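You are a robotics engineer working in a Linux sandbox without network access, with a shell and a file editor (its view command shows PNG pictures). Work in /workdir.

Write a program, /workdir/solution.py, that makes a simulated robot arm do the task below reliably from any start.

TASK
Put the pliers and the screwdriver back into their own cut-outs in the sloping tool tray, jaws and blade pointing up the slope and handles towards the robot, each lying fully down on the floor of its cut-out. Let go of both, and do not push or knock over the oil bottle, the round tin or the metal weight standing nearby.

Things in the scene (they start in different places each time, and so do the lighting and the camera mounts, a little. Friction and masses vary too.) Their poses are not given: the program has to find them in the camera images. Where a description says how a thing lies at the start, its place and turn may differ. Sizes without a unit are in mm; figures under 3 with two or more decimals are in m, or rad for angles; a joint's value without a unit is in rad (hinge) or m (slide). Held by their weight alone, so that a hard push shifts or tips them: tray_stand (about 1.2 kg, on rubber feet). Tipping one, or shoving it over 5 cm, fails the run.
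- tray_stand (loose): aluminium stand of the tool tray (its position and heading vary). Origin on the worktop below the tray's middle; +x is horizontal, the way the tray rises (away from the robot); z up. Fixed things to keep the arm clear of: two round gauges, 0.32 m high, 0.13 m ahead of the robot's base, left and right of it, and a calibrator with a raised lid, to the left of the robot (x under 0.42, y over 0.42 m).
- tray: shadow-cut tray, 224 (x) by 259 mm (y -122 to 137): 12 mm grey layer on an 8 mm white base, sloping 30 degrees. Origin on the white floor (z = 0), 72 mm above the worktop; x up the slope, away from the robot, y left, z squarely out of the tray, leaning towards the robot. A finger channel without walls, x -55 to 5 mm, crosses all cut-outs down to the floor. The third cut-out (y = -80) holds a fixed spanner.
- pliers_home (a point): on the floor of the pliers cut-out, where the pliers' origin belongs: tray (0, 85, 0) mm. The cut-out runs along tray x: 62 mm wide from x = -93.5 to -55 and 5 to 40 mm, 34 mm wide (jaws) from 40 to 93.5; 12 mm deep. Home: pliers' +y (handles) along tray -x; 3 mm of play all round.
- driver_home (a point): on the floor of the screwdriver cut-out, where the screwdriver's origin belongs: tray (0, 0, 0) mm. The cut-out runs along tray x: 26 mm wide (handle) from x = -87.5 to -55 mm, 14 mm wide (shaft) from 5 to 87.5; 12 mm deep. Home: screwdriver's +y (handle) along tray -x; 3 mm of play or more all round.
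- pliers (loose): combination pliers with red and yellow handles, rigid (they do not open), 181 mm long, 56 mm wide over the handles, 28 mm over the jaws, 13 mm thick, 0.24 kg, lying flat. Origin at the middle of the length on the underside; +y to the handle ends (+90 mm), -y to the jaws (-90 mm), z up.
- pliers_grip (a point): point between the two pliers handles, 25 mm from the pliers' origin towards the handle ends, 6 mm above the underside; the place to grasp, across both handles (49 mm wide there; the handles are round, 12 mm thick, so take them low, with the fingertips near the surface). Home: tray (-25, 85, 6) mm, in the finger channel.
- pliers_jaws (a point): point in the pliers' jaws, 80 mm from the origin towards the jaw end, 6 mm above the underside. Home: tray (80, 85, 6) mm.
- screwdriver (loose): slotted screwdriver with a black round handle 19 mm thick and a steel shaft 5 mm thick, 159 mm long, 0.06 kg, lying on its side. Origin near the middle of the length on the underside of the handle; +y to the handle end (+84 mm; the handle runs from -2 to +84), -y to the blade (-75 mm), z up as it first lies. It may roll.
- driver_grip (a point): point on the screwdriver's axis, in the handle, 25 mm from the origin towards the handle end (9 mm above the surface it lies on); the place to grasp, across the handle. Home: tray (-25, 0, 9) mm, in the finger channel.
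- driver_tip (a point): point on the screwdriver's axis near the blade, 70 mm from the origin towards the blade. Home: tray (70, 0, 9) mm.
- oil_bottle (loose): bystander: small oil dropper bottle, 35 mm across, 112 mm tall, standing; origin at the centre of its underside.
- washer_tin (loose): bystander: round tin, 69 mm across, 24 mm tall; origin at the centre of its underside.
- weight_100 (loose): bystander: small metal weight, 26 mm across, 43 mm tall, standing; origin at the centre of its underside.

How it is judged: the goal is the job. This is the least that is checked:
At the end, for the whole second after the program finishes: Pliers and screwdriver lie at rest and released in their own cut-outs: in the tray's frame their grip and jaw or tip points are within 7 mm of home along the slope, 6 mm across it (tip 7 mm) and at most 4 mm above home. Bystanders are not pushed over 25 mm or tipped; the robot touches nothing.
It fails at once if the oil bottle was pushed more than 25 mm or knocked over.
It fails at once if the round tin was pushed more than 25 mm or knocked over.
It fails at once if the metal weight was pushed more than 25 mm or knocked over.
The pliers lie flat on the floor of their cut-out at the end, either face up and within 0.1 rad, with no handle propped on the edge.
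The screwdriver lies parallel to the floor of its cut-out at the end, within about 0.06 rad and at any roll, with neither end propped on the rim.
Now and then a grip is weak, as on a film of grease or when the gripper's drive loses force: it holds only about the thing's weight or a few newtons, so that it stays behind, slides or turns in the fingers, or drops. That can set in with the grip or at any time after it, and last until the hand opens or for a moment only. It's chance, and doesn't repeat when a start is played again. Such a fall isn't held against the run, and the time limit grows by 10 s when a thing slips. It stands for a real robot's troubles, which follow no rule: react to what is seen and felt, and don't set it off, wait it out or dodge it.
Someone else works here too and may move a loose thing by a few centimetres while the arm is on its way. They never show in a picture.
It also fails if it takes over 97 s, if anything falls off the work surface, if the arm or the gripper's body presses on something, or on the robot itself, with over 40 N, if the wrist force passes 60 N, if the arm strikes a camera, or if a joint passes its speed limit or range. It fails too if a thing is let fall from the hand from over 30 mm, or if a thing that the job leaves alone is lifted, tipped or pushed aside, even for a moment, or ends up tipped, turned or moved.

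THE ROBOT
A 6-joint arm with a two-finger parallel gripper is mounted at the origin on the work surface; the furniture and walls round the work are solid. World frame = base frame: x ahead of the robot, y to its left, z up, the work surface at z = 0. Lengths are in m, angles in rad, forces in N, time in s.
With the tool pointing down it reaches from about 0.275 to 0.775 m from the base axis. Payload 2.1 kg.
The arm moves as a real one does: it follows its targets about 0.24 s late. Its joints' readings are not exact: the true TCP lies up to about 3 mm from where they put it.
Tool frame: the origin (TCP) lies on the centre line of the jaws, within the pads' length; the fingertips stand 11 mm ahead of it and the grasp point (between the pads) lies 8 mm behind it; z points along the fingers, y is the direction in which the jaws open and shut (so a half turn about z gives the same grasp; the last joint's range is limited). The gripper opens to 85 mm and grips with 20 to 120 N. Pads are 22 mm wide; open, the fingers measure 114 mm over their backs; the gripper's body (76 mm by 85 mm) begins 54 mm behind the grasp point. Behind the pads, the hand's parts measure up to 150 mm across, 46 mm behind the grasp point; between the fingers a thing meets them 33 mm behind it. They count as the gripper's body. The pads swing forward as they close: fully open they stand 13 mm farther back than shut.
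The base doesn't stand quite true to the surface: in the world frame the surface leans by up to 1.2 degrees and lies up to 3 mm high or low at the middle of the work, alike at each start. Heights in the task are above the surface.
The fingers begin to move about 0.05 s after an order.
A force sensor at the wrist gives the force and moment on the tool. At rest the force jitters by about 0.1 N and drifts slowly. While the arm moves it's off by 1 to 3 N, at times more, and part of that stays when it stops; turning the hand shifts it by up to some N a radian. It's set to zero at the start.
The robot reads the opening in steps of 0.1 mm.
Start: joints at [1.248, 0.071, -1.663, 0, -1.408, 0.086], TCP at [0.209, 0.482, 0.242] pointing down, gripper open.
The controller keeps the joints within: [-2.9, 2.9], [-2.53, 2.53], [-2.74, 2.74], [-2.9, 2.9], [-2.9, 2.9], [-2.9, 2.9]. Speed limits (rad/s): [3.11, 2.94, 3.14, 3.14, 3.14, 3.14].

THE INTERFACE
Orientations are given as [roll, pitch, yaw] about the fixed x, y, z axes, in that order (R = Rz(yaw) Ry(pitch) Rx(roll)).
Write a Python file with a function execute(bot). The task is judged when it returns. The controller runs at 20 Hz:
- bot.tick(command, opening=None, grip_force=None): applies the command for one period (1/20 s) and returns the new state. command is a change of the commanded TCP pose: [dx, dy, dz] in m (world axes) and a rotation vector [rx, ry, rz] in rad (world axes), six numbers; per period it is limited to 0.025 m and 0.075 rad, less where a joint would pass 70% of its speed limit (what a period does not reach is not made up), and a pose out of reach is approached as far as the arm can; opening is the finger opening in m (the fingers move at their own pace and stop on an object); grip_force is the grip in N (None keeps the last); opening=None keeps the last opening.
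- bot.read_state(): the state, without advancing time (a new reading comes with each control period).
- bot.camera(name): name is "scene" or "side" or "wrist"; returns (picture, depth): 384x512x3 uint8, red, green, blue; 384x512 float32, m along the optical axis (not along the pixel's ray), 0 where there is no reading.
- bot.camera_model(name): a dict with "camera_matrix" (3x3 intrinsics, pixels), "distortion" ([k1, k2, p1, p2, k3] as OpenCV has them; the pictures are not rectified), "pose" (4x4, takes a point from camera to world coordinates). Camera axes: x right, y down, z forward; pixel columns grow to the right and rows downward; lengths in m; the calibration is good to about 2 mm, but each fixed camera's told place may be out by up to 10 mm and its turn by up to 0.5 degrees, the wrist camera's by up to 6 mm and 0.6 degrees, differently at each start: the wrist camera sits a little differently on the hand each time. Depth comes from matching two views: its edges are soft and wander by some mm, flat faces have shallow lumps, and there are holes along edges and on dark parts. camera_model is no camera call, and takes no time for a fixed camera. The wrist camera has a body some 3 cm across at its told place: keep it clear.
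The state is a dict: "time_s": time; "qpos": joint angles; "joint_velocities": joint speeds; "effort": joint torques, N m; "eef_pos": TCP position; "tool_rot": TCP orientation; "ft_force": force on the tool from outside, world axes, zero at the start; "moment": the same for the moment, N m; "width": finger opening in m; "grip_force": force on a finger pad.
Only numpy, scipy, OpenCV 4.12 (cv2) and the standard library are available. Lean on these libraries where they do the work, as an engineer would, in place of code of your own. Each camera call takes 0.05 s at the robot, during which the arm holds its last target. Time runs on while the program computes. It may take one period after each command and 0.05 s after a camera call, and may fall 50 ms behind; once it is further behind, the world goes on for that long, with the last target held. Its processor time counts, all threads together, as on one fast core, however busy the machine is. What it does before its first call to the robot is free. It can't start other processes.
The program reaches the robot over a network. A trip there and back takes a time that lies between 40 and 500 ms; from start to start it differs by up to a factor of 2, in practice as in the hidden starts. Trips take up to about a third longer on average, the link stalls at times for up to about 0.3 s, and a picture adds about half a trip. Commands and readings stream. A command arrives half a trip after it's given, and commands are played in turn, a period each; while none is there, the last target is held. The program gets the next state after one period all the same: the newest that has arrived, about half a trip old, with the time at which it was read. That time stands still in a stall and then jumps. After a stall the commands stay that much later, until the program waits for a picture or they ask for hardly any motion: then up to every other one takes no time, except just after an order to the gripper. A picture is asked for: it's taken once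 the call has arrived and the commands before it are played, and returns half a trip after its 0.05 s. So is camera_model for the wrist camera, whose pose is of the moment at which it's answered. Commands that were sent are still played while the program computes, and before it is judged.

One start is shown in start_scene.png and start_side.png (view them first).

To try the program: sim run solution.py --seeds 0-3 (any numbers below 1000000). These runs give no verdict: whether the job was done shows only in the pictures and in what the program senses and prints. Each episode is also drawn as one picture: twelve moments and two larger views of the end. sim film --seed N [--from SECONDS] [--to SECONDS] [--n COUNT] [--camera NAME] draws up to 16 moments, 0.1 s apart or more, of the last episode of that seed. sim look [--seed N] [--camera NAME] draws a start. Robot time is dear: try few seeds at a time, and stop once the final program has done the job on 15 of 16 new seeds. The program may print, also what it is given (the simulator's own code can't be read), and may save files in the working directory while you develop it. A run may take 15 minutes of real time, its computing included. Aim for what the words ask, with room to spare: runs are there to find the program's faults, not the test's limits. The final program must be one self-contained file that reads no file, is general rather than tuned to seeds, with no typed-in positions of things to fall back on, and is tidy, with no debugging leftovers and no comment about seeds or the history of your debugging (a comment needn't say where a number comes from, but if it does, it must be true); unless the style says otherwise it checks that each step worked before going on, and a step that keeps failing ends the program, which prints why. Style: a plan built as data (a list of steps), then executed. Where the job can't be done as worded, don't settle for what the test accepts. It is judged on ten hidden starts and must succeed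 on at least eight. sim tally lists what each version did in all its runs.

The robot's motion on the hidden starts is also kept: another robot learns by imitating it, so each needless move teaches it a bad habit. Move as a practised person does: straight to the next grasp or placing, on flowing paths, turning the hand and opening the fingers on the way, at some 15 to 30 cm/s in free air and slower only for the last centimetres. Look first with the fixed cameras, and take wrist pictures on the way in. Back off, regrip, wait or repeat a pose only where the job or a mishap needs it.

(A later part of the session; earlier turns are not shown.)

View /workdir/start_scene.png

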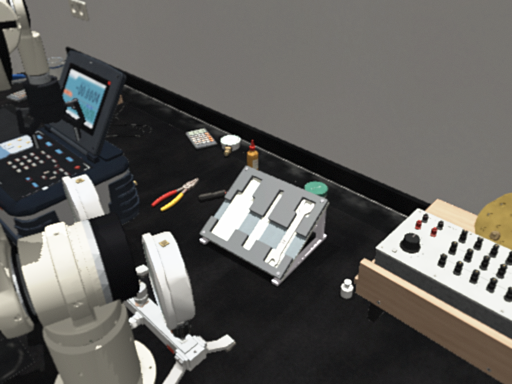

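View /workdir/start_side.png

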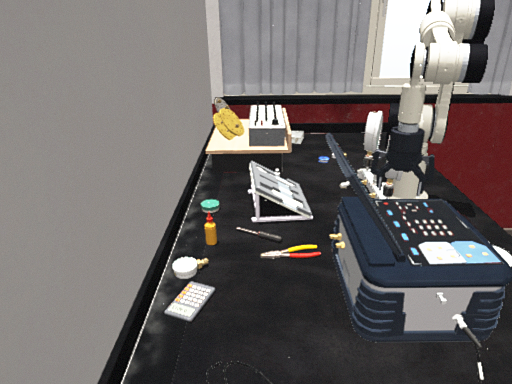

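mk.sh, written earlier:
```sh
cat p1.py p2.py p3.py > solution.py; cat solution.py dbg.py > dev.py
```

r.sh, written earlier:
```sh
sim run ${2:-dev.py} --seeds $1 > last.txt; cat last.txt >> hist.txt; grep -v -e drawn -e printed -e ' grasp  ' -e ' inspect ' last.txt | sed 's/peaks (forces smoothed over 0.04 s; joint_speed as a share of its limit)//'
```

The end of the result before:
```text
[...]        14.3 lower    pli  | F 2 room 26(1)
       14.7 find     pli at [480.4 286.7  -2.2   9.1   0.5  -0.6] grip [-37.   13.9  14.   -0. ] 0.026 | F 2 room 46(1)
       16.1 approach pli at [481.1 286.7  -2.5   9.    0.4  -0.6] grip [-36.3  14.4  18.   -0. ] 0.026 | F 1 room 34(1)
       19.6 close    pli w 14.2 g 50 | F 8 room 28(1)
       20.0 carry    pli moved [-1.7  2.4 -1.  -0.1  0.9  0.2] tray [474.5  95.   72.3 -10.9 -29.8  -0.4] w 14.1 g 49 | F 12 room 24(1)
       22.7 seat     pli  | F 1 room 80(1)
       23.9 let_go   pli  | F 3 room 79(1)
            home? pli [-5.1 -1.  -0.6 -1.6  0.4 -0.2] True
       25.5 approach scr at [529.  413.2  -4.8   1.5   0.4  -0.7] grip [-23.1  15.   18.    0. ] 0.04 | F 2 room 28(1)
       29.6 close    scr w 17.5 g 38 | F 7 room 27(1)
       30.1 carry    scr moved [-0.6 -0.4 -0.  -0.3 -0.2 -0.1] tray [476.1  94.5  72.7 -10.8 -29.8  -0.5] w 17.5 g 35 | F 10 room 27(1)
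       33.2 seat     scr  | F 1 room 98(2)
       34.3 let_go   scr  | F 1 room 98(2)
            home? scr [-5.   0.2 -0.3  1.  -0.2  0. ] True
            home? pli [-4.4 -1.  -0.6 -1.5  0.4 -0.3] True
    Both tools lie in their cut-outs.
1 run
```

```bash
cd /workdir && sim film --seed 19 --from 6.4 --to 8.8 --n 16 --camera side; python3 tr.py 28 6.3 8.6; python3 tr.py 28 12.6 14.5;  python3 tr.py 28 19.2 21
```

```text
picture: /workdir/pics/part_6_19.png
6.35 [-0.  -0.  -3.8] [462.6 304.4  93.3] [ 0.2 -0.9  0.8] [-0.03 -0.13 -0.  ] 26.0 0 
6.38 [-0.  -0.  -2.2] [462.1 306.2  89.9] [ 0.4 -1.5 -0.1] [-0.02 -0.13  0.01] 26.0 0 
6.45 [-0. -0. -2.] [460.8 309.3  81.9] [ 0.6 -0.3  0.1] [-0.01 -0.15  0.  ] 26.0 0 
6.49 [-0. -0. -2.] [460.4 310.8  76.1] [0.7 0.4 0.1] [-0.02 -0.14  0.01] 26.0 0 
6.56 [-0. -0. -2.] [459.7 312.5  66.2] [-0.7  0.5  0.8] [-0.02 -0.14  0.01] 26.0 0 
6.58 [-0.  -0.  -1.9] [459.5 312.8  63.6] [-0.6  0.5  1.2] [-0.04 -0.14  0.01] 26.0 0 
6.65 [-0.  -0.  -0.9] [459.5 314.   52.5] [ 1.1 -0.2 -0.3] [-0.02 -0.17 -0.  ] 26.0 0 
6.7 [0. 0. 0.] [459.4 314.5  45.3] [ 0.9 -0.  -1. ] [-0.03 -0.17  0.  ] 26.0 0 
6.75 [0. 0. 0.] [459.  314.6  38.6] [ 0.5 -0.3 -0.6] [-0.03 -0.17 -0.  ] 26.0 0 
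6.81 [0. 0. 0.] [458.6 314.6  31.9] [ 0.7 -0.8 -0.8] [-0.04 -0.16  0.02] 26.0 0 
6.86 [0. 0. 0.] [458.5 314.6  27.5] [ 0.2 -0.  -0.7] [-0.03 -0.16  0.  ] 26.0 0 
6.89 [0. 0. 0.] [458.5 314.7  25. ] [-0.  -0.3 -0.7] [-0.04 -0.18  0.  ] 26.0 0 
6.96 [0. 0. 0.] [458.6 314.8  21. ] [ 0.6 -0.6 -0.3] [-0.04 -0.16  0.02] 26.0 0 
7.01 [0. 0. 0.] [458.6 314.9  18.6] [ 0.7 -0.4 -0.2] [-0.02 -0.15 -0.01] 26.0 0 
7.04 [0. 0. 0.] [458.7 315.   17.1] [ 0.7 -0.7 -0.4] [-0.05 -0.17  0.01] 26.0 0 {'opening': 0.0, 'grip_force': 50.0}
7.1 [0. 0. 0.] [458.6 314.9  14.9] [ 0.1 -0.1 -0. ] [-0.04 -0.16  0.  ] 26.0 0 
7.14 [0. 0. 0.] [458.5 314.9  13.7] [ 0.2 -0.3  0. ] [-0.03 -0.16  0.02] 26.0 0 
7.2 [0. 0. 0.] [458.5 314.9  12.6] [ 0.  -0.2 -0.4] [-0.04 -0.17  0.01] 26.0 0 
7.25 [0. 0. 0.] [458.5 314.9  12. ] [ 0.2 -0.6 -0.3] [-0.02 -0.16  0.02] 26.0 0 
7.31 [0. 0. 0.] [458.5 314.9  11.6] [ 0.2 -0.5 -0.2] [-0.03 -0.16 -0.  ] 26.0 0 
7.34 [0. 0. 0.] [458.5 314.9  11.5] [ 0.1 -0.5 -0.2] [-0.04 -0.15 -0.  ] 26.0 0 
7.41 [0. 0. 0.] [458.5 314.9  11.2] [-0.3 -1.3  0.2] [-0.11 -0.11  0.03] 20.0 0 
7.46 [0. 0. 0.] [458.5 314.9  11.2] [ 0.4 -0.9  8.2] [-0.09  0.17  0.11] 14.3 50 
7.5 [0.  0.  1.3] [458.5 315.   11.2] [ 1.2 -0.3  8.7] [0.02 0.03 0.05] 14.2 49 
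7.56 [0.  0.  2.2] [458.5 315.   11.2] [ 0.9 -0.5  8.9] [-0.    0.07  0.04] 14.2 49 
7.61 [0.  0.1 4.3] [458.5 315.   11.2] [ 0.9 -0.5  8.8] [0.   0.09 0.03] 14.2 49 
7.64 [0.  0.1 6.1] [458.5 314.9  11.1] [ 0.  -1.4  3. ] [-0.14 -0.01  0.03] 14.2 49 
7.71 [0.1 0.1 7.8] [458.5 314.9  11. ] [ 0.2 -1.   0.4] [-0.13 -0.13  0.02] 15.1 28 
7.76 [0.1 0.1 9.6] [458.5 314.9  11. ] [ 0.3 -0.7  1.7] [-0.06 -0.09  0.01] 15.5 20 
7.8 [-0.   0.3 11.3] [458.5 314.9  10.9] [ 0.4 -0.9  1.8] [-0.08 -0.14  0.03] 15.6 19 
7.85 [-0.8  1.9 12.8] [458.5 314.9  10.8] [ 0.8 -0.7  1.6] [-0.06 -0.17  0.02] 15.6 19 
7.9 [-1.4  3.  13. ] [458.5 314.9  10.8] [ 0.8 -0.7  1.6] [-0.05 -0.18  0.  ] 15.6 19 
7.96 [-1.6  3.5 12.9] [458.4 314.9  10.9] [ 0.9 -0.3 -0.6] [-0.01 -0.28 -0.  ] 15.6 19 
8.01 [-1.8  3.7 12.5] [458.  314.7  11.8] [ 0.6 -0.6 -1.4] [-0.02 -0.29  0.03] 15.6 18 
8.05 [-1.9  2.8 11. ] [457.5 314.5  13.5] [ 0.7 -0.8 -1.5] [-0.09 -0.28  0.03] 15.6 17 
8.08 [-2.2  0.4  9.2] [457.2 314.3  15.6] [ 0.4 -1.1 -1.3] [-0.14 -0.27  0.03] 15.6 16 
8.16 [-2.4 -1.9  7. ] [457.1 314.4  23.2] [ 0.2 -1.  -0.6] [-0.06 -0.17  0.02] 13.3 0 
8.21 [-2.6 -3.9  5.3] [457.5 314.6  30.6] [ 0.4 -0.4 -1. ] [-0.04 -0.17  0.  ] 5.3 0 
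8.26 [0. 0. 0.] [458.  315.   39.6] [ 0.5 -1.1 -0.5] [-0.06 -0.18  0.  ] 0.2 0 
8.31 [0. 0. 0.] [458.2 316.   49.9] [ 0.3 -0.7 -0.2] [-0.08 -0.2   0.  ] 0.0 0 
8.36 [0. 0. 0.] [458.  317.8  61.1] [-0.  -1.3 -0.3] [-0.04 -0.18  0.01] 0.0 0 
8.4 [0. 0. 0.] [457.4 319.7  70.8] [ 0.5  0.  -0. ] [-0.04 -0.18  0.  ] 0.0 0 
8.46 [0. 0. 0.] [456.2 322.8  84.5] [ 0.9 -0.   0.3] [-0.04 -0.16 -0.01] 0.0 0 
8.51 [0. 0. 0.] [455.  325.2  95.7] [ 0.2 -1.  -0.3] [-0.05 -0.14  0.01] 0.0 0 
8.55 [0. 0. 0.] [454.  326.7 104.6] [ 0.6 -0.   0.8] [ 0.01 -0.16 -0.  ] 0.0 0 
12.63 [-0.  -0.  -1.9] [454.9 312.2  63.8] [ 0.2 -0.1 -0.9] [-0.03 -0.16  0.  ] 26.0 0 
12.7 [-0.  -0.  -1.9] [455.5 313.8  54.8] [ 0.5 -0.9  0. ] [-0.   -0.18 -0.  ] 26.0 0 
12.74 [-0.  -0.  -0.8] [455.7 314.4  49. ] [ 0.  -0.7 -0.5] [-0.01 -0.18 -0.01] 26.0 0 
12.78 [0. 0. 0.] [455.6 314.7  43.2] [ 0.1 -0.3 -0.6] [-0.02 -0.17 -0.  ] 26.0 0 
12.84 [0. 0. 0.] [455.4 314.7  35.9] [ 0.7 -0.5 -0.9] [-0.02 -0.18  0.  ] 26.0 0 
12.88 [0. 0. 0.] [455.3 314.7  31.5] [ 0.7 -1.1 -0.6] [-0.02 -0.17  0.  ] 26.0 0 
12.94 [0. 0. 0.] [455.2 314.7  26.7] [ 0.6 -0.3 -0.6] [-0.01 -0.15  0.02] 26.0 0 
12.99 [0. 0. 0.] [455.3 314.8  23.4] [ 0.2 -0.4 -0.7] [-0.02 -0.17  0.  ] 26.0 0 
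13.05 [0. 0. 0.] [455.5 315.   20.4] [ 0.3 -0.2 -0.1] [-0.03 -0.15 -0.  ] 26.0 0 
13.09 [0. 0. 0.] [455.6 315.1  18.4] [ 0.2  0.1 -0.4] [-0.   -0.16  0.  ] 26.0 0 
13.15 [0. 0. 0.] [455.6 315.1  16. ] [ 0.5  0.1 -0.6] [-0.02 -0.17  0.01] 26.0 0 {'opening': 0.0, 'grip_force': 50.0}
13.2 [0. 0. 0.] [455.5 315.1  14.3] [ 0.5 -0.3 -0.2] [-0.03 -0.17  0.  ] 26.0 0 
13.22 [0. 0. 0.] [455.5 315.1  13.7] [ 0.5 -0.2 -0.2] [-0.03 -0.17 -0.  ] 26.0 0 
13.29 [0. 0. 0.] [455.4 315.   12.4] [ 0.1 -0.4 -0.1] [-0.02 -0.16 -0.01] 26.0 0 
13.34 [0. 0. 0.] [455.4 315.1  11.9] [ 0.1 -0.2 -0.4] [-0.02 -0.16  0.  ] 26.0 0 
13.4 [0. 0. 0.] [455.5 315.1  11.5] [ 0.1 -0.4 -0.2] [-0.02 -0.16  0.01] 26.0 0 
13.44 [0. 0. 0.] [455.5 315.1  11.3] [ 0.2 -0.4 -0.2] [-0.01 -0.18  0.  ] 26.0 0 
13.48 [0. 0. 0.] [455.5 315.1  11.2] [ 0.2 -0.4 -0.3] [-0.02 -0.16  0.01] 22.4 0 
13.54 [0. 0. 0.] [455.5 315.1  11.1] [-1.4 -2.8  8.7] [-0.41  0.46  0.12] 14.4 47 
13.59 [0.  0.  1.3] [455.5 315.2  11.1] [ 1.3 -0.4  7.5] [-0.02 -0.06  0.03] 14.2 49 
13.64 [0.  0.  2.2] [455.5 315.2  11.1] [ 1.1 -0.5  7.6] [-0.04  0.    0.04] 14.2 49 
13.68 [0.  0.1 4.3] [455.5 315.2  11.1] [ 1.1 -0.5  7.6] [-0.06  0.02  0.04] 14.2 49 
13.75 [0.  0.1 6.1] [455.5 315.1  11. ] [ 0.5 -1.1  3. ] [-0.18 -0.1   0.03] 14.2 49 
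13.8 [0.1 0.1 7.9] [455.5 315.1  11. ] [ 0.3 -1.2  3.8] [-0.18 -0.03  0.03] 14.2 49 
13.82 [0.1 0.1 9.6] [455.5 315.1  11. ] [ 0.4 -1.2  4.1] [-0.18 -0.01  0.02] 14.2 49 
13.9 [ 0.2  0.3 11.3] [455.5 315.1  11. ] [ 0.4 -1.1  5. ] [-0.17  0.02  0.01] 14.2 49 
13.95 [ 1.1  2.  12.8] [455.5 315.1  11. ] [ 0.5 -1.   5. ] [-0.16 -0.    0.01] 14.2 49 
14.0 [ 1.7  3.  13. ] [455.5 315.1  11. ] [ 0.6 -1.2  5.1] [-0.16  0.01  0.01] 14.2 49 
14.04 [ 2.   3.5 12.8] [455.4 315.1  11. ] [ 1.1 -0.7  1.9] [-0.11 -0.21 -0.  ] 14.2 49 
14.07 [ 2.1  3.8 12.5] [455.3 315.   11.3] [ 1.  -0.1 -1.4] [-0.01 -0.29  0.02] 14.2 49 
14.15 [ 1.7  3.1 11.1] [454.5 314.6  13.9] [ 1.  -0.2 -1.5] [-0.08 -0.27  0.02] 14.1 49 
14.2 [0.5 1.2 9.6] [454.  314.5  17.6] [ 0.3 -0.7 -1.7] [-0.14 -0.22  0.03] 14.0 49 
14.25 [-0.8 -0.9  7.5] [454.  314.5  23.1] [ 1.3 -0.7  1. ] [-0.16 -0.21 -0.  ] 13.3 48 
14.29 [-1.9 -2.7  5.6] [454.6 315.   29.3] [ 1.2 -0.3 -2.3] [-0.04 -0.22 -0.01] 7.4 0 
14.35 [-3.1 -4.6  4.2] [455.2 315.8  39.8] [ 0.1 -1.4 -0.5] [-0.04 -0.16 -0.  ] 0.3 0 
14.4 [0. 0. 0.] [456.1 317.   50.1] [ 0.1 -1.7 -0.4] [-0.04 -0.17 -0.01] 0.0 0 
14.45 [0. 0. 0.] [457.4 318.9  61.3] [-0.3 -1.8 -0.3] [-0.04 -0.17  0.  ] 0.0 0 
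19.24 [0. 0. 0.] [442.9 301.5  46.9] [ 1.6 -0.1 -1.2] [ 0.03 -0.22  0.  ] 26.0 0 
19.28 [0. 0. 0.] [442.7 301.6  41.1] [ 1.   0.2 -1.5] [ 0.03 -0.22  0.01] 26.0 0 
19.35 [0. 0. 0.] [442.3 301.6  33.2] [-0.  -0.  -0.7] [ 0.04 -0.21 -0.  ] 26.0 0 
19.39 [0. 0. 0.] [442.2 301.7  29.3] [ 0.1 -0.4 -0.2] [ 0.03 -0.22  0.01] 26.0 0 
19.44 [0. 0. 0.] [442.2 301.7  25.5] [-0.1 -0.3 -0. ] [ 0.03 -0.22  0.02] 26.0 0 
19.48 [0. 0. 0.] [442.3 301.8  23.5] [ 0.8  0.  -0. ] [ 0.02 -0.21  0.01] 26.0 0 
19.55 [0. 0. 0.] [442.4 302.   19.5] [ 0.9 -0.1 -0.4] [ 0.03 -0.2   0.  ] 26.0 0 
19.59 [0. 0. 0.] [442.4 302.   17.6] [ 0.4  0.2 -0.1] [ 0.03 -0.2  -0.01] 26.0 0 {'opening': 0.0, 'grip_force': 50.0}
19.65 [0. 0. 0.] [442.4 302.   15.5] [ 0.2 -0.4 -0.5] [ 0.03 -0.2   0.01] 26.0 0 
19.7 [0. 0. 0.] [442.3 302.   14.2] [ 0.5 -0.2 -0.6] [ 0.03 -0.2   0.  ] 26.0 0 
19.75 [0. 0. 0.] [442.3 302.   13.3] [ 0.3 -0.6 -0. ] [ 0.02 -0.22  0.  ] 26.0 0 
19.78 [0. 0. 0.] [442.3 302.   12.9] [ 0.2 -0.5 -0.3] [ 0.02 -0.22  0.  ] 26.0 0 
19.84 [0. 0. 0.] [442.3 302.   12.5] [ 0.4 -0.5 -0.2] [ 0.02 -0.21  0.01] 26.0 0 
19.89 [0. 0. 0.] [442.3 302.   12.2] [ 0.5 -0.3  0. ] [ 0.02 -0.22  0.  ] 26.0 0 
19.95 [0. 0. 0.] [442.4 302.   12. ] [ 0.5 -1.2  0.6] [-0.4  -0.23  0.15] 20.0 2 
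20.0 [0. 0. 0.] [442.3 302.   12. ] [ 0.4 -1.6  7.2] [-0.23  0.18  0.13] 14.2 50 
20.05 [0.  0.  1.3] [442.3 302.   12. ] [ 1.4 -0.5  7.8] [-0.12  0.02  0.07] 14.1 49 
20.1 [0.  0.  2.1] [442.3 302.   12. ] [ 1.2 -0.4  7.6] [-0.11  0.04  0.05] 14.1 49 
20.14 [0.  0.  4.1] [442.3 302.   12. ] [ 1.3 -0.4  7.7] [-0.11  0.03  0.05] 14.1 49 
20.2 [0.  0.1 5.9] [442.3 302.   12. ] [ 1.3 -0.5  7.7] [-0.11  0.03  0.05] 14.1 49 
20.25 [0.  0.1 7.5] [442.3 302.   12. ] [ 1.2 -0.5  7.7] [-0.1   0.03  0.05] 14.1 49 
20.3 [0.  0.1 9.2] [442.3 302.   12. ] [ 1.2 -0.4  7.6] [-0.1   0.05  0.06] 14.1 49 
20.33 [ 0.1  0.1 10.9] [442.3 302.   12. ] [ 1.3 -0.5  7.7] [-0.11  0.04  0.05] 14.1 49 
20.4 [ 1.7 -0.7 11.8] [442.3 302.   12. ] [ 1.3 -0.5  7.7] [-0.11  0.03  0.07] 14.1 49 
20.45 [ 2.9 -1.3 12.5] [442.3 302.   12. ] [ 1.3 -0.5  7.7] [-0.08  0.01  0.03] 14.1 49 
20.5 [ 3.4 -1.6 12.3] [442.3 302.1  12.1] [ 1.6 -0.2  1. ] [-0.   -0.36  0.03] 14.1 49 
20.53 [ 3.7 -1.7 12.2] [442.2 302.   12.5] [ 0.5  0.1 -3. ] [ 0.11 -0.35  0.  ] 14.1 49 
20.57 [ 3.9 -1.8 12. ] [441.8 301.8  13.7] [-0.3 -0.  -3.9] [ 0.08 -0.32  0.01] 14.1 49 
20.65 [ 3.3 -2.2 10.9] [441.  301.4  18.2] [-0.8  0.  -3.5] [ 0.08 -0.31  0.01] 14.1 49 
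20.69 [ 2.  -3.   8.9] [440.8 301.4  22.4] [-0.9 -0.3 -4.5] [ 0.07 -0.3  -0.  ] 14.1 49 
20.74 [ 0.4 -3.6  6.3] [440.9 301.6  29.1] [-1.  -1.2 -4. ] [ 0.08 -0.31  0.  ] 14.1 49 
20.77 [-0.9 -3.9  3.7] [441.3 301.9  34.5] [-0.4  0.2 -3.5] [ 0.08 -0.29  0.  ] 14.1 49 
20.85 [-2.2 -4.5  1.6] [442.8 302.3  49. ] [-0.6  0.4 -3.2] [ 0.11 -0.27 -0.  ] 14.1 49 
20.88 [-3.4 -5.1 -0.5] [443.7 302.2  54.3] [-0.2  0.6 -3.1] [ 0.1  -0.27  0.  ] 14.1 49 
20.95 [-4.5 -5.5 -2.4] [447.1 301.2  70.9] [-0.3  0.  -2.9] [ 0.1  -0.27  0.01] 14.1 49
```

View /workdir/pics/part_6_19.png

```bash
cd /workdir && sim film --seed 19 --from 13.3 --to 14.8 --n 16 --camera wrist
```

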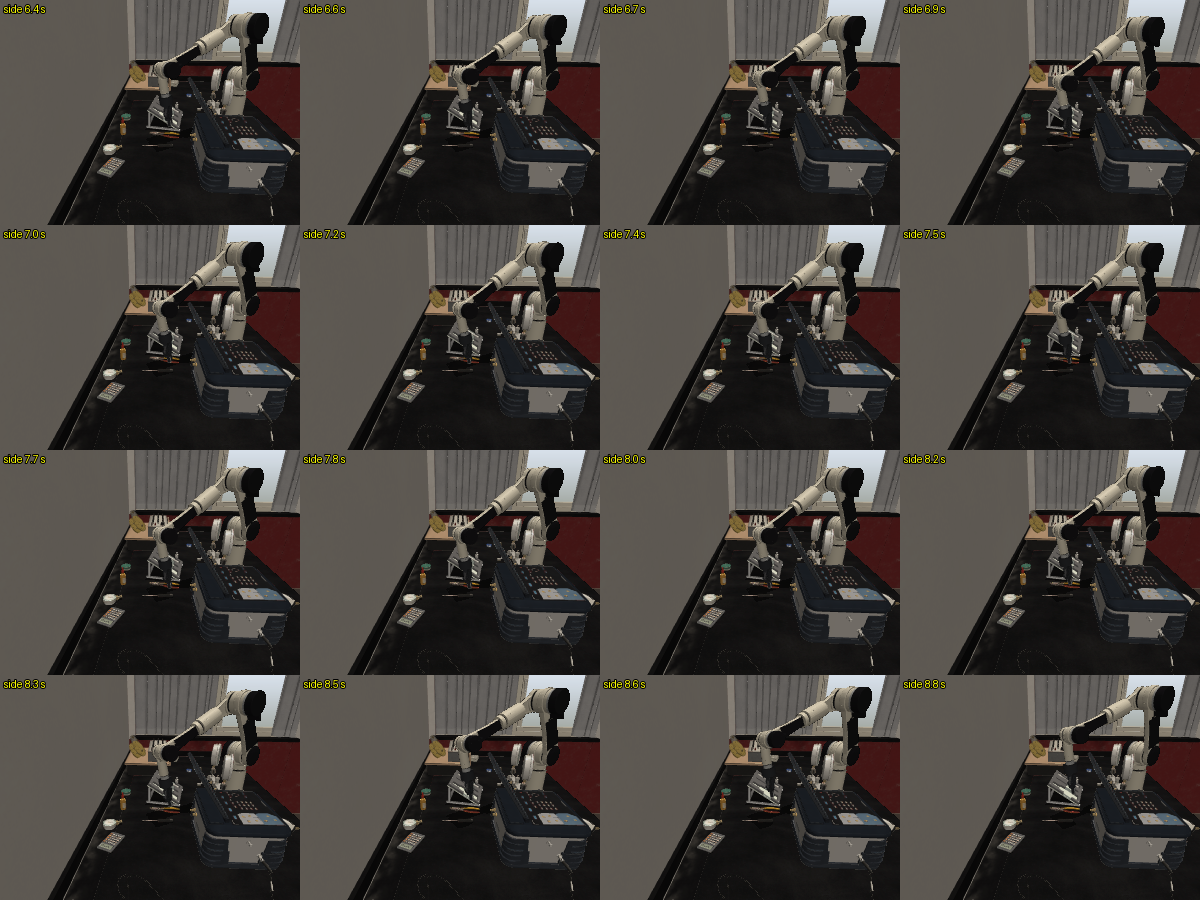

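```text
picture: /workdir/pics/part_7_19.png
```

View /workdir/pics/part_7_19.png

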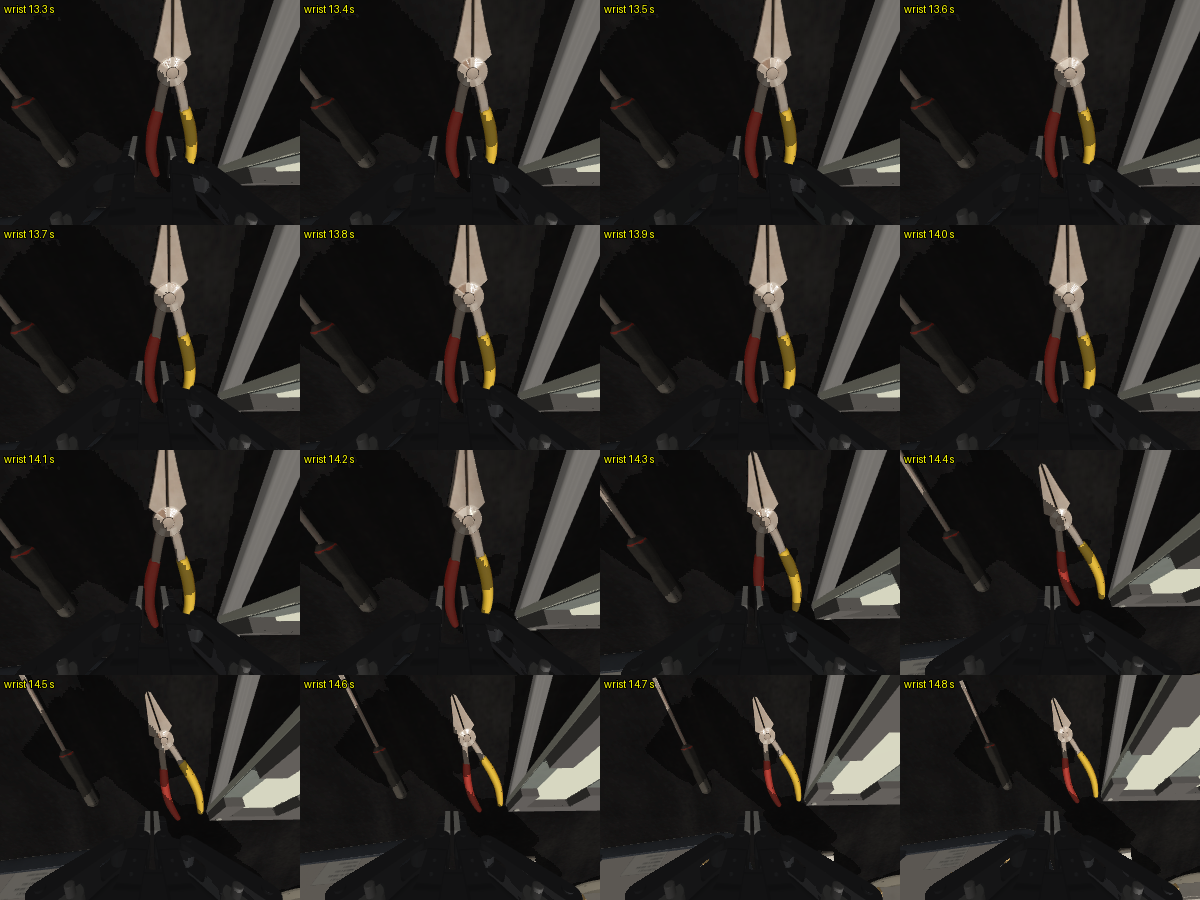

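```bash
cd /workdir && sed -i 's/, 0\.011, (0\.026,)/, 0.013, (0.026,)/' p1.py && grep -n "0.013, (0.026" p1.py && sh mk.sh && cat solution.py injA.py dbg.py > devA.py && sh r.sh 18 devA.py
```

```text
229:           Hold(-0.039, 0.013, (0.026,), cost=3, y=0.021, turns=(-4,), rolls=(0, -8)),      # one handle
230:           Hold(-0.039, 0.013, (0.026,), cost=3, y=-0.021, turns=(4,), rolls=(0, 8)),
231:           Hold(-0.068, 0.013, (0.026,), cost=0, y=0.021, turns=(5,), rolls=(0, -8)),
seed 18: ran (48.9 s, 1.99 s of it while the program computed)
  : {'wrist_N': 19.69, 'joint_speed': 0.32}; upsets: ['pliers was moved 35 mm at 4.8 s']
    log 29
        0.0 survey    tray [497.9  64.2  -9.5] pliers [603.9 294.9 -15. ] screwdriver [567.9 417.9  -0. ] bottle [0.747 0.302] mount [ 84.6   5.7 127.8]
        1.6 approach pli at [635.8 301.8  -4.7 -13.5   0.6  -0.8] grip [-38.7   8.9   6.    0. ] 0.07 | F 2 room 21(1)
        7.7 close    pli w 52.2 g 50 | F 14 room 26(4)
        8.3 carry    pli moved [-1.   0.1 -1.4  0.2  1.  -0.2] tray [491.2  66.7  71.9 -10.3 -29.3  -0.2] w 52.1 g 52 | F 16 room 26(4)
       INJECT [ 18.9 -20.7  16.  -11.6   0.    0. ]
       11.5 seat     pli  | F 1 room 33(2)
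       12.9 let_go   pli  | F 2 room 37(2)
            fit [0.57 1.  ] [489.5 145.   69.  -21.1 -34.5   4.6]
    14.6 s, inspect, pliers: it does not lie in its cut-out
            fit [0.52 0.89] [573.2 397.3   1.8 169.8  -3.    8.8]
            home? pli [ -3.1 -16.1   6.  -15.2  -5.6  -0.3] False
       14.6 find     pli at [498.1 135.9  75.4 -28.4 -33.8   8.4] grip [-38.7   8.9   6.    0. ] 0.07
            home? pli [ -3.2 -16.3   6.1 -15.   -5.7  -0.1] False
       15.1 approach pli at [498.2 135.2  75.5 -28.5 -33.9   8.5] grip [-20.2  10.5  10.    0. ] 0.068 | F 1 room 52(2)
       18.4 close    pli w 47.8 g 48 | F 20 room 24(2)
       18.9 carry    pli moved [-1.2  0.1 -0.6  0.1  0.2  0.3] tray [491.5  66.9  71.9 -10.3 -29.3  -0.3] w 47.5 g 52 | F 24 room 24(2)
       21.1 seat     pli  | F 1 room 70(2)
       22.3 let_go   pli  | F 2 room 69(2)
            home? pli [-5.3 -0.1 -0.6  0.1  0.5 -0.2] True
       23.9 approach scr at [569.1 410.2  -5.1  -1.2   0.7  -0.6] grip [-24.2  13.9  10.    0. ] 0.04 | F 2 room 28(1)
       28.1 close    scr w 17.5 g 36 | F 9 room 29(1)
       28.7 carry    scr moved [ 0.3 -0.1  0.1 -0.2 -0.2 -0. ] tray [492.6  66.3  72.6 -10.3 -29.4  -0.4] w 17.5 g 35 | F 11 room 28(1)
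       INJECT [ -9.8 -21.8  16.   -7.2   0.    0. ]
       32.0 seat     scr  | F 1 room 67(2)
       33.2 let_go   scr  | F 1 room 66(2)
            fit [0.18 1.  ] [479.8  75.7   0.9 -11.4 -38.4   0.2]
    34.9 s, inspect, screwdriver: it does not lie in its cut-out
            fit [0.7 1. ] [ 511.2  137.5   74.7 -177.3   21.6    6.7]
            fit [0.74 0.52] [ 542.6  138.2   87.7 -177.1   19.8    7.2]
       34.9 find     scr at [302.5  79.2   2.  -20.2   0.5  -0.7] grip [-24.2  13.9  10.    0. ] 0.04 | F 2 room 84(2)
       37.7 approach scr at [301.4  77.1   1.8 -20.3   0.4  -0.8] grip [-24.2  13.9  10.    0. ] 0.04 | F 2 room 73(2)
       41.3 close    scr w 17.6 g 36 | F 15 room 56(2)
       41.9 carry    scr moved [ 0.2 -0.  -0.1 -0.2 -0.1 -0. ] tray [492.8  66.6  72.6 -10.3 -29.3  -0.3] w 17.6 g 35 | F 16 room 56(2)
       44.5 seat     scr  | F 1 room 67(2)
       45.6 let_go   scr  | F 1 room 67(2)
            home? scr [-5.4  0.3 -0.4  0.5 -0.4  0. ] True
            home? pli [-4.9  0.  -0.7  0.2  0.4 -0.5] True
    Both tools lie in their cut-outs.
1 run
```

```bash
cd /workdir && md5sum solution.py && sim run solution.py --seeds 100-103 | tee -a final.txt
```

```text
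116d5b25276d74137ebb573aec703e4c  solution.py
seed 100: ran (27.82 s, 0.98 s of it while the program computed)
  peaks (forces smoothed over 0.04 s; joint_speed as a share of its limit): {'wrist_N': 15.35, 'joint_speed': 0.32}
  printed:
    7.2 s, carry, pliers: the grip has gone weak
    Both tools lie in their cut-outs.
seed 101: ran (27.83 s, 0.88 s of it while the program computed)
  peaks (forces smoothed over 0.04 s; joint_speed as a share of its limit): {'wrist_N': 11.88, 'joint_speed': 0.38}
  printed:
    16.5 s, carry, pliers: it slipped in the fingers
    Both tools lie in their cut-outs.
seed 102: ran (25.66 s, 0.67 s of it while the program computed)
  peaks (forces smoothed over 0.04 s; joint_speed as a share of its limit): {'wrist_N': 14.19, 'joint_speed': 0.31}; upsets: ['pliers was moved 26 mm at 4.1 s']
  printed:
    Both tools lie in their cut-outs.
seed 103: ran (24.71 s, 0.78 s of it while the program computed)
  peaks (forces smoothed over 0.04 s; joint_speed as a share of its limit): {'wrist_N': 15.69, 'joint_speed': 0.37}; upsets: ['pliers was moved 18 mm at 3.6 s']
  printed:
    Both tools lie in their cut-outs.
seed 100 drawn, picture: /workdir/pics/film_45_100.png
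seed 101 drawn, picture: /workdir/pics/film_45_101.png
seed 102 drawn, picture: /workdir/pics/film_45_102.png
seed 103 drawn, picture: /workdir/pics/film_45_103.png
4 run
```

View /workdir/pics/film_45_100.png

View /workdir/pics/film_45_101.png

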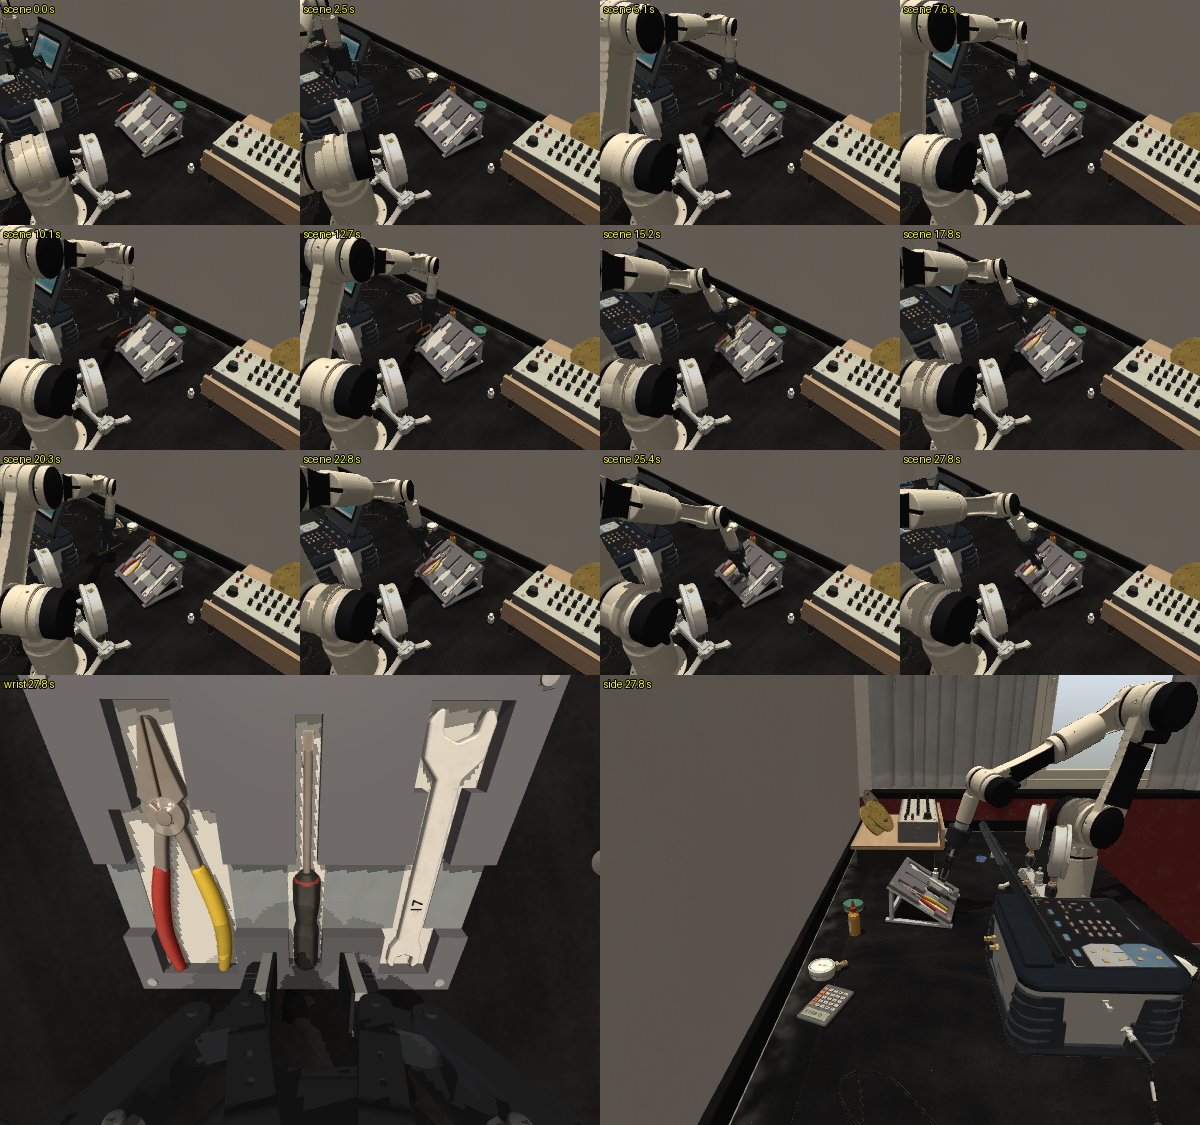

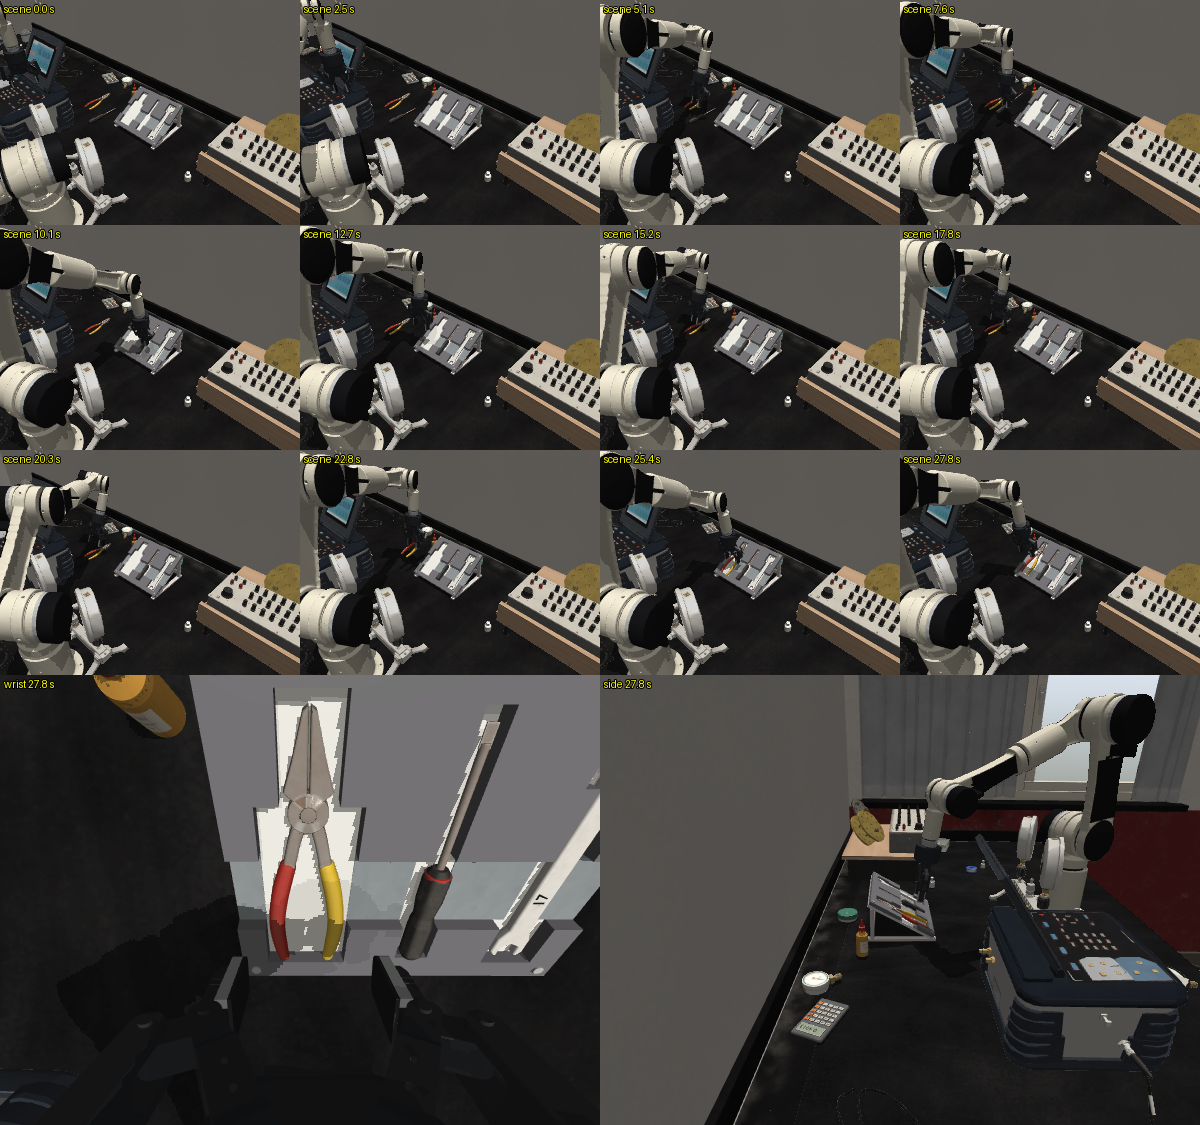

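```bash
cd /workdir && sim run solution.py --seeds 104-107 | tee -a final.txt | grep -v drawn
```

```text
seed 104: ran (26.42 s, 0.63 s of it while the program computed)
  peaks (forces smoothed over 0.04 s; joint_speed as a share of its limit): {'wrist_N': 14.52, 'joint_speed': 0.36}
  printed:
    Both tools lie in their cut-outs.
seed 105: ran (33.35 s, 0.93 s of it while the program computed)
  peaks (forces smoothed over 0.04 s; joint_speed as a share of its limit): {'wrist_N': 12.9, 'joint_speed': 0.29}; upsets: ['pliers was moved 29 mm at 4.0 s']
  printed:
    6.5 s, carry, screwdriver: the grip has gone weak
    21.9 s, carry, pliers: the grip has gone weak
    Both tools lie in their cut-outs.
seed 106: ran (33.39 s, 0.91 s of it while the program computed)
  peaks (forces smoothed over 0.04 s; joint_speed as a share of its limit): {'wrist_N': 15.29, 'joint_speed': 0.33}
  printed:
    9.6 s, carry, pliers: it cannot be seated as it lies in the hand
    Both tools lie in their cut-outs.
seed 107: ran (24.99 s, 0.62 s of it while the program computed)
  peaks (forces smoothed over 0.04 s; joint_speed as a share of its limit): {'wrist_N': 11.83, 'joint_speed': 0.3}
  printed:
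    Both tools lie in their cut-outs.
4 run
```

View /workdir/pics/film_46_106.png

```bash
cd /workdir && sim film --seed 106 --from 6 --to 14 --n 16 --camera wrist
```

```text
The path /workdir/pics/film_46_106.png does not exist. Please provide a valid path.
```

```text
picture: /workdir/pics/part_8_106.png
```

View /workdir/pics/part_8_106.png

```bash
cd /workdir && grep drawn final.txt
```

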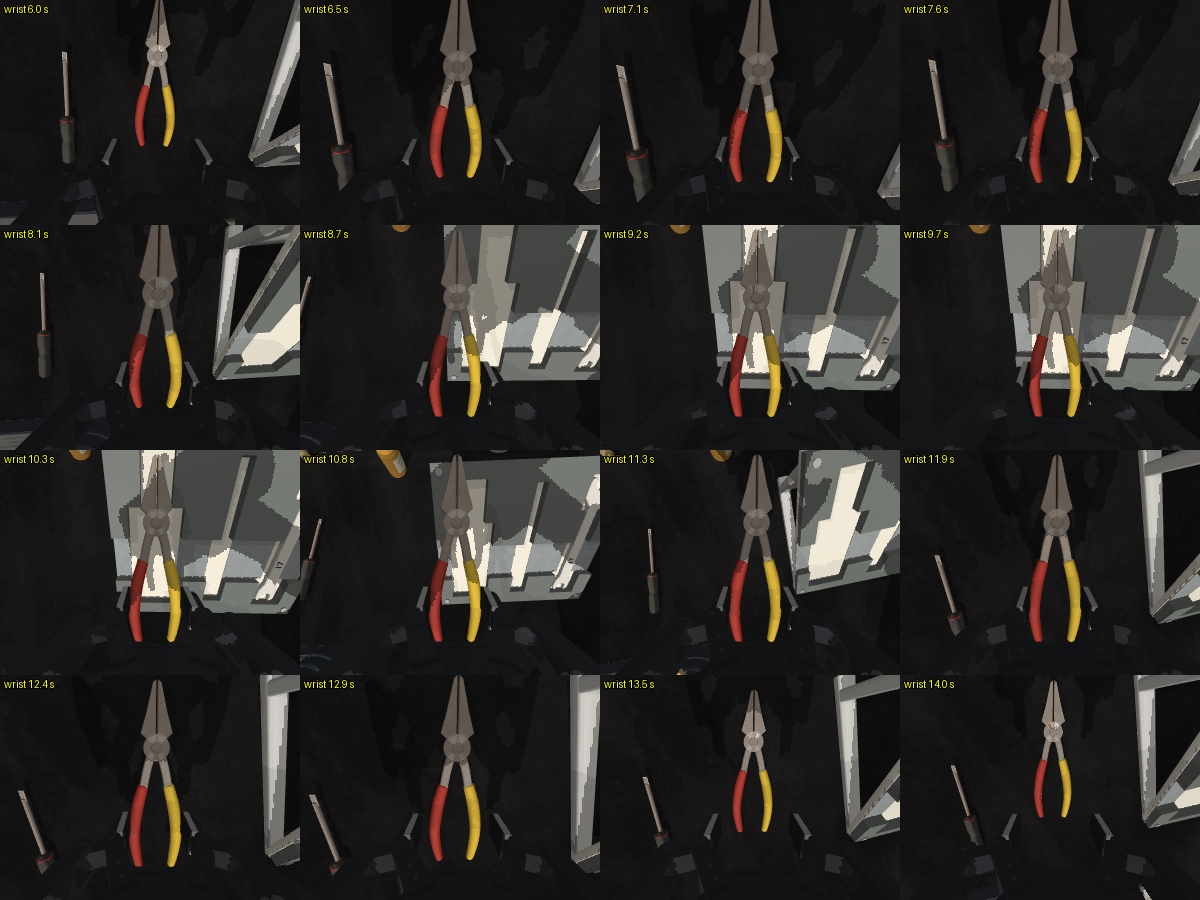

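```text
seed 100 drawn, picture: /workdir/pics/film_45_100.png
seed 101 drawn, picture: /workdir/pics/film_45_101.png
seed 102 drawn, picture: /workdir/pics/film_45_102.png
seed 103 drawn, picture: /workdir/pics/film_45_103.png
seed 104 drawn, picture: /workdir/pics/film_49_104.png
seed 105 drawn, picture: /workdir/pics/film_49_105.png
seed 106 drawn, picture: /workdir/pics/film_49_106.png
seed 107 drawn, picture: /workdir/pics/film_49_107.png
```

```bash
cd /workdir && sim run solution.py --seeds 108-111 | tee -a final.txt | grep -v drawn
```

```text
seed 108: stopped at 9.18 s: the force at the wrist passed 60 N (9.18 s, 0.2 s of it while the program computed)
  peaks (forces smoothed over 0.04 s; joint_speed as a share of its limit): {'wrist_N': 60.6, 'joint_speed': 0.19}; upsets: ['pliers was moved 27 mm at 4.0 s']
  printed:
    7.6 s, carry, screwdriver: the grip has gone weak
seed 109: ran (23.84 s, 1.04 s of it while the program computed)
  peaks (forces smoothed over 0.04 s; joint_speed as a share of its limit): {'wrist_N': 15.9, 'joint_speed': 0.34}
  printed:
    Both tools lie in their cut-outs.
seed 110: ran (23.62 s, 0.56 s of it while the program computed)
  peaks (forces smoothed over 0.04 s; joint_speed as a share of its limit): {'wrist_N': 16.18, 'joint_speed': 0.31}
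  printed:
    Both tools lie in their cut-outs.
seed 111: ran (23.52 s, 0.73 s of it while the program computed)
  peaks (forces smoothed over 0.04 s; joint_speed as a share of its limit): {'wrist_N': 17.34, 'joint_speed': 0.38}
  printed:
    Both tools lie in their cut-outs.
4 run
```

```bash
cd /workdir && sim film --seed 108 --from 6.2 --to 9.2 --n 16 --camera wrist; sim film --seed 108 --from 6.2 --to 9.2 --n 16 --camera scene; cat dbg.py
```

```text
picture: /workdir/pics/part_9_108.png
picture: /workdir/pics/part_10_108.png


# ---- development logging (not part of the solution)
import pickle, time, os
def _f(T): v=vector_of(T);return np.round(np.r_[v[:3]*1e3,v[3:]/DEG],1)
np.set_printoptions(suppress=True,linewidth=200)
_execute=execute
class _Bot:
    def __init__(s,b): s.b=b;s.log=[];s.pics=[];s.models={}
    def tick(s,c,**k): r=s.b.tick(c,**k);s.log.append((c,k,r));return r
    def read_state(s): return s.b.read_state()
    def camera(s,n): r=s.b.camera(n);s.pics.append((n,r[0],r[1],s.b.read_state()));return r
    def camera_model(s,n): s.models[n]=s.b.camera_model(n);return s.models[n]
def _wrap(fn):
    def w(job,tool):
        t0=job.arm.state['time_s'];c0=time.process_time();n0=len(job.bot.log);F0=job.arm.force
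        try: fn(job,tool)
        finally:
            st=job.arm.state;n=fn.__name__;x=''
            L=job.bot.log[n0:]
            if n=='survey' and job.tray is not None: x=f'tray {_f(job.tray)[[0,1,3]]} '+' '.join(f'{t.name} {_f(T)[[0,1,3]]}' for t,T in job.lying.items())+f' bottle {np.round(job.bottle,3) if job.bottle is not None else None} mount {np.round(job.mount[:3,3]*1e3,1)}'
            if n in('approach','find'): x=f'at {_f(job.lying[tool])}'+(f' grip {_f(job.grip.frame)[[0,2,4,5]]} {job.grip.opening}' if job.grip else '')
            if n=='close': x=f"w {st['width']*1e3:.1f} g {st['grip_force']:.0f}"
            if n=='carry': x=f"moved {_f(job.grip.frame@job.held)} tray {_f(job.tray)} w {st['width']*1e3:.1f} g {st['grip_force']:.0f}"
            if L:
                H=np.array([hand_pose(l[2]) for l in L]);r=clearances(H,hand_balls(.05),job.standing_blocks()).min(0)
                x+=f" | F {max(norm(l[2]['ft_force']-F0) for l in L):.0f} room {r.min()*1e3:.0f}({r.argmin()})"
            print(f"  {t0:5.1f} {n:9s}{tool.name[:3] if tool else ''} {x}")
    w.__name__=fn.__name__;return w
_W={}
for _n in 'survey approach grasp close carry seat let_go inspect find look_again put_down lower'.split():
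    if hasattr(Job,_n): _W[getattr(Job,_n)]=_wrap(getattr(Job,_n));setattr(Job,_n,_W[getattr(Job,_n)])
FETCH=tuple(_W[a] for a in FETCH);STOW=tuple(_W[a] for a in STOW);REMEDIES={k:tuple(_W[a] for a in v) for k,v in REMEDIES.items()}
_ih=Job.is_home
def _is_home(job,tool,frame):
    r=_ih(job,tool,frame);d=inv(job.home(tool))@frame
    if norm(d[:3,3])<.03: print('        home?',tool.name[:3],_f(d),r)
    return r
Job.is_home=_is_home
_ig=is_good
def is_good(fit):
    if fit.agreement<.9: print('        fit',np.round(fit[1:],2),_f(fit.frame))
    return _ig(fit)
def execute(bot):
    b=_Bot(bot);k=len(os.listdir('/workdir/runs'));print('log',k)
    fh=open(f'/workdir/runs/r{k}.pkl','wb')
    try: _execute(b)
    finally: pickle.dump((b.log,b.pics,b.models),fh);fh.close()
```

View /workdir/pics/part_9_108.png

View /workdir/pics/part_10_108.png

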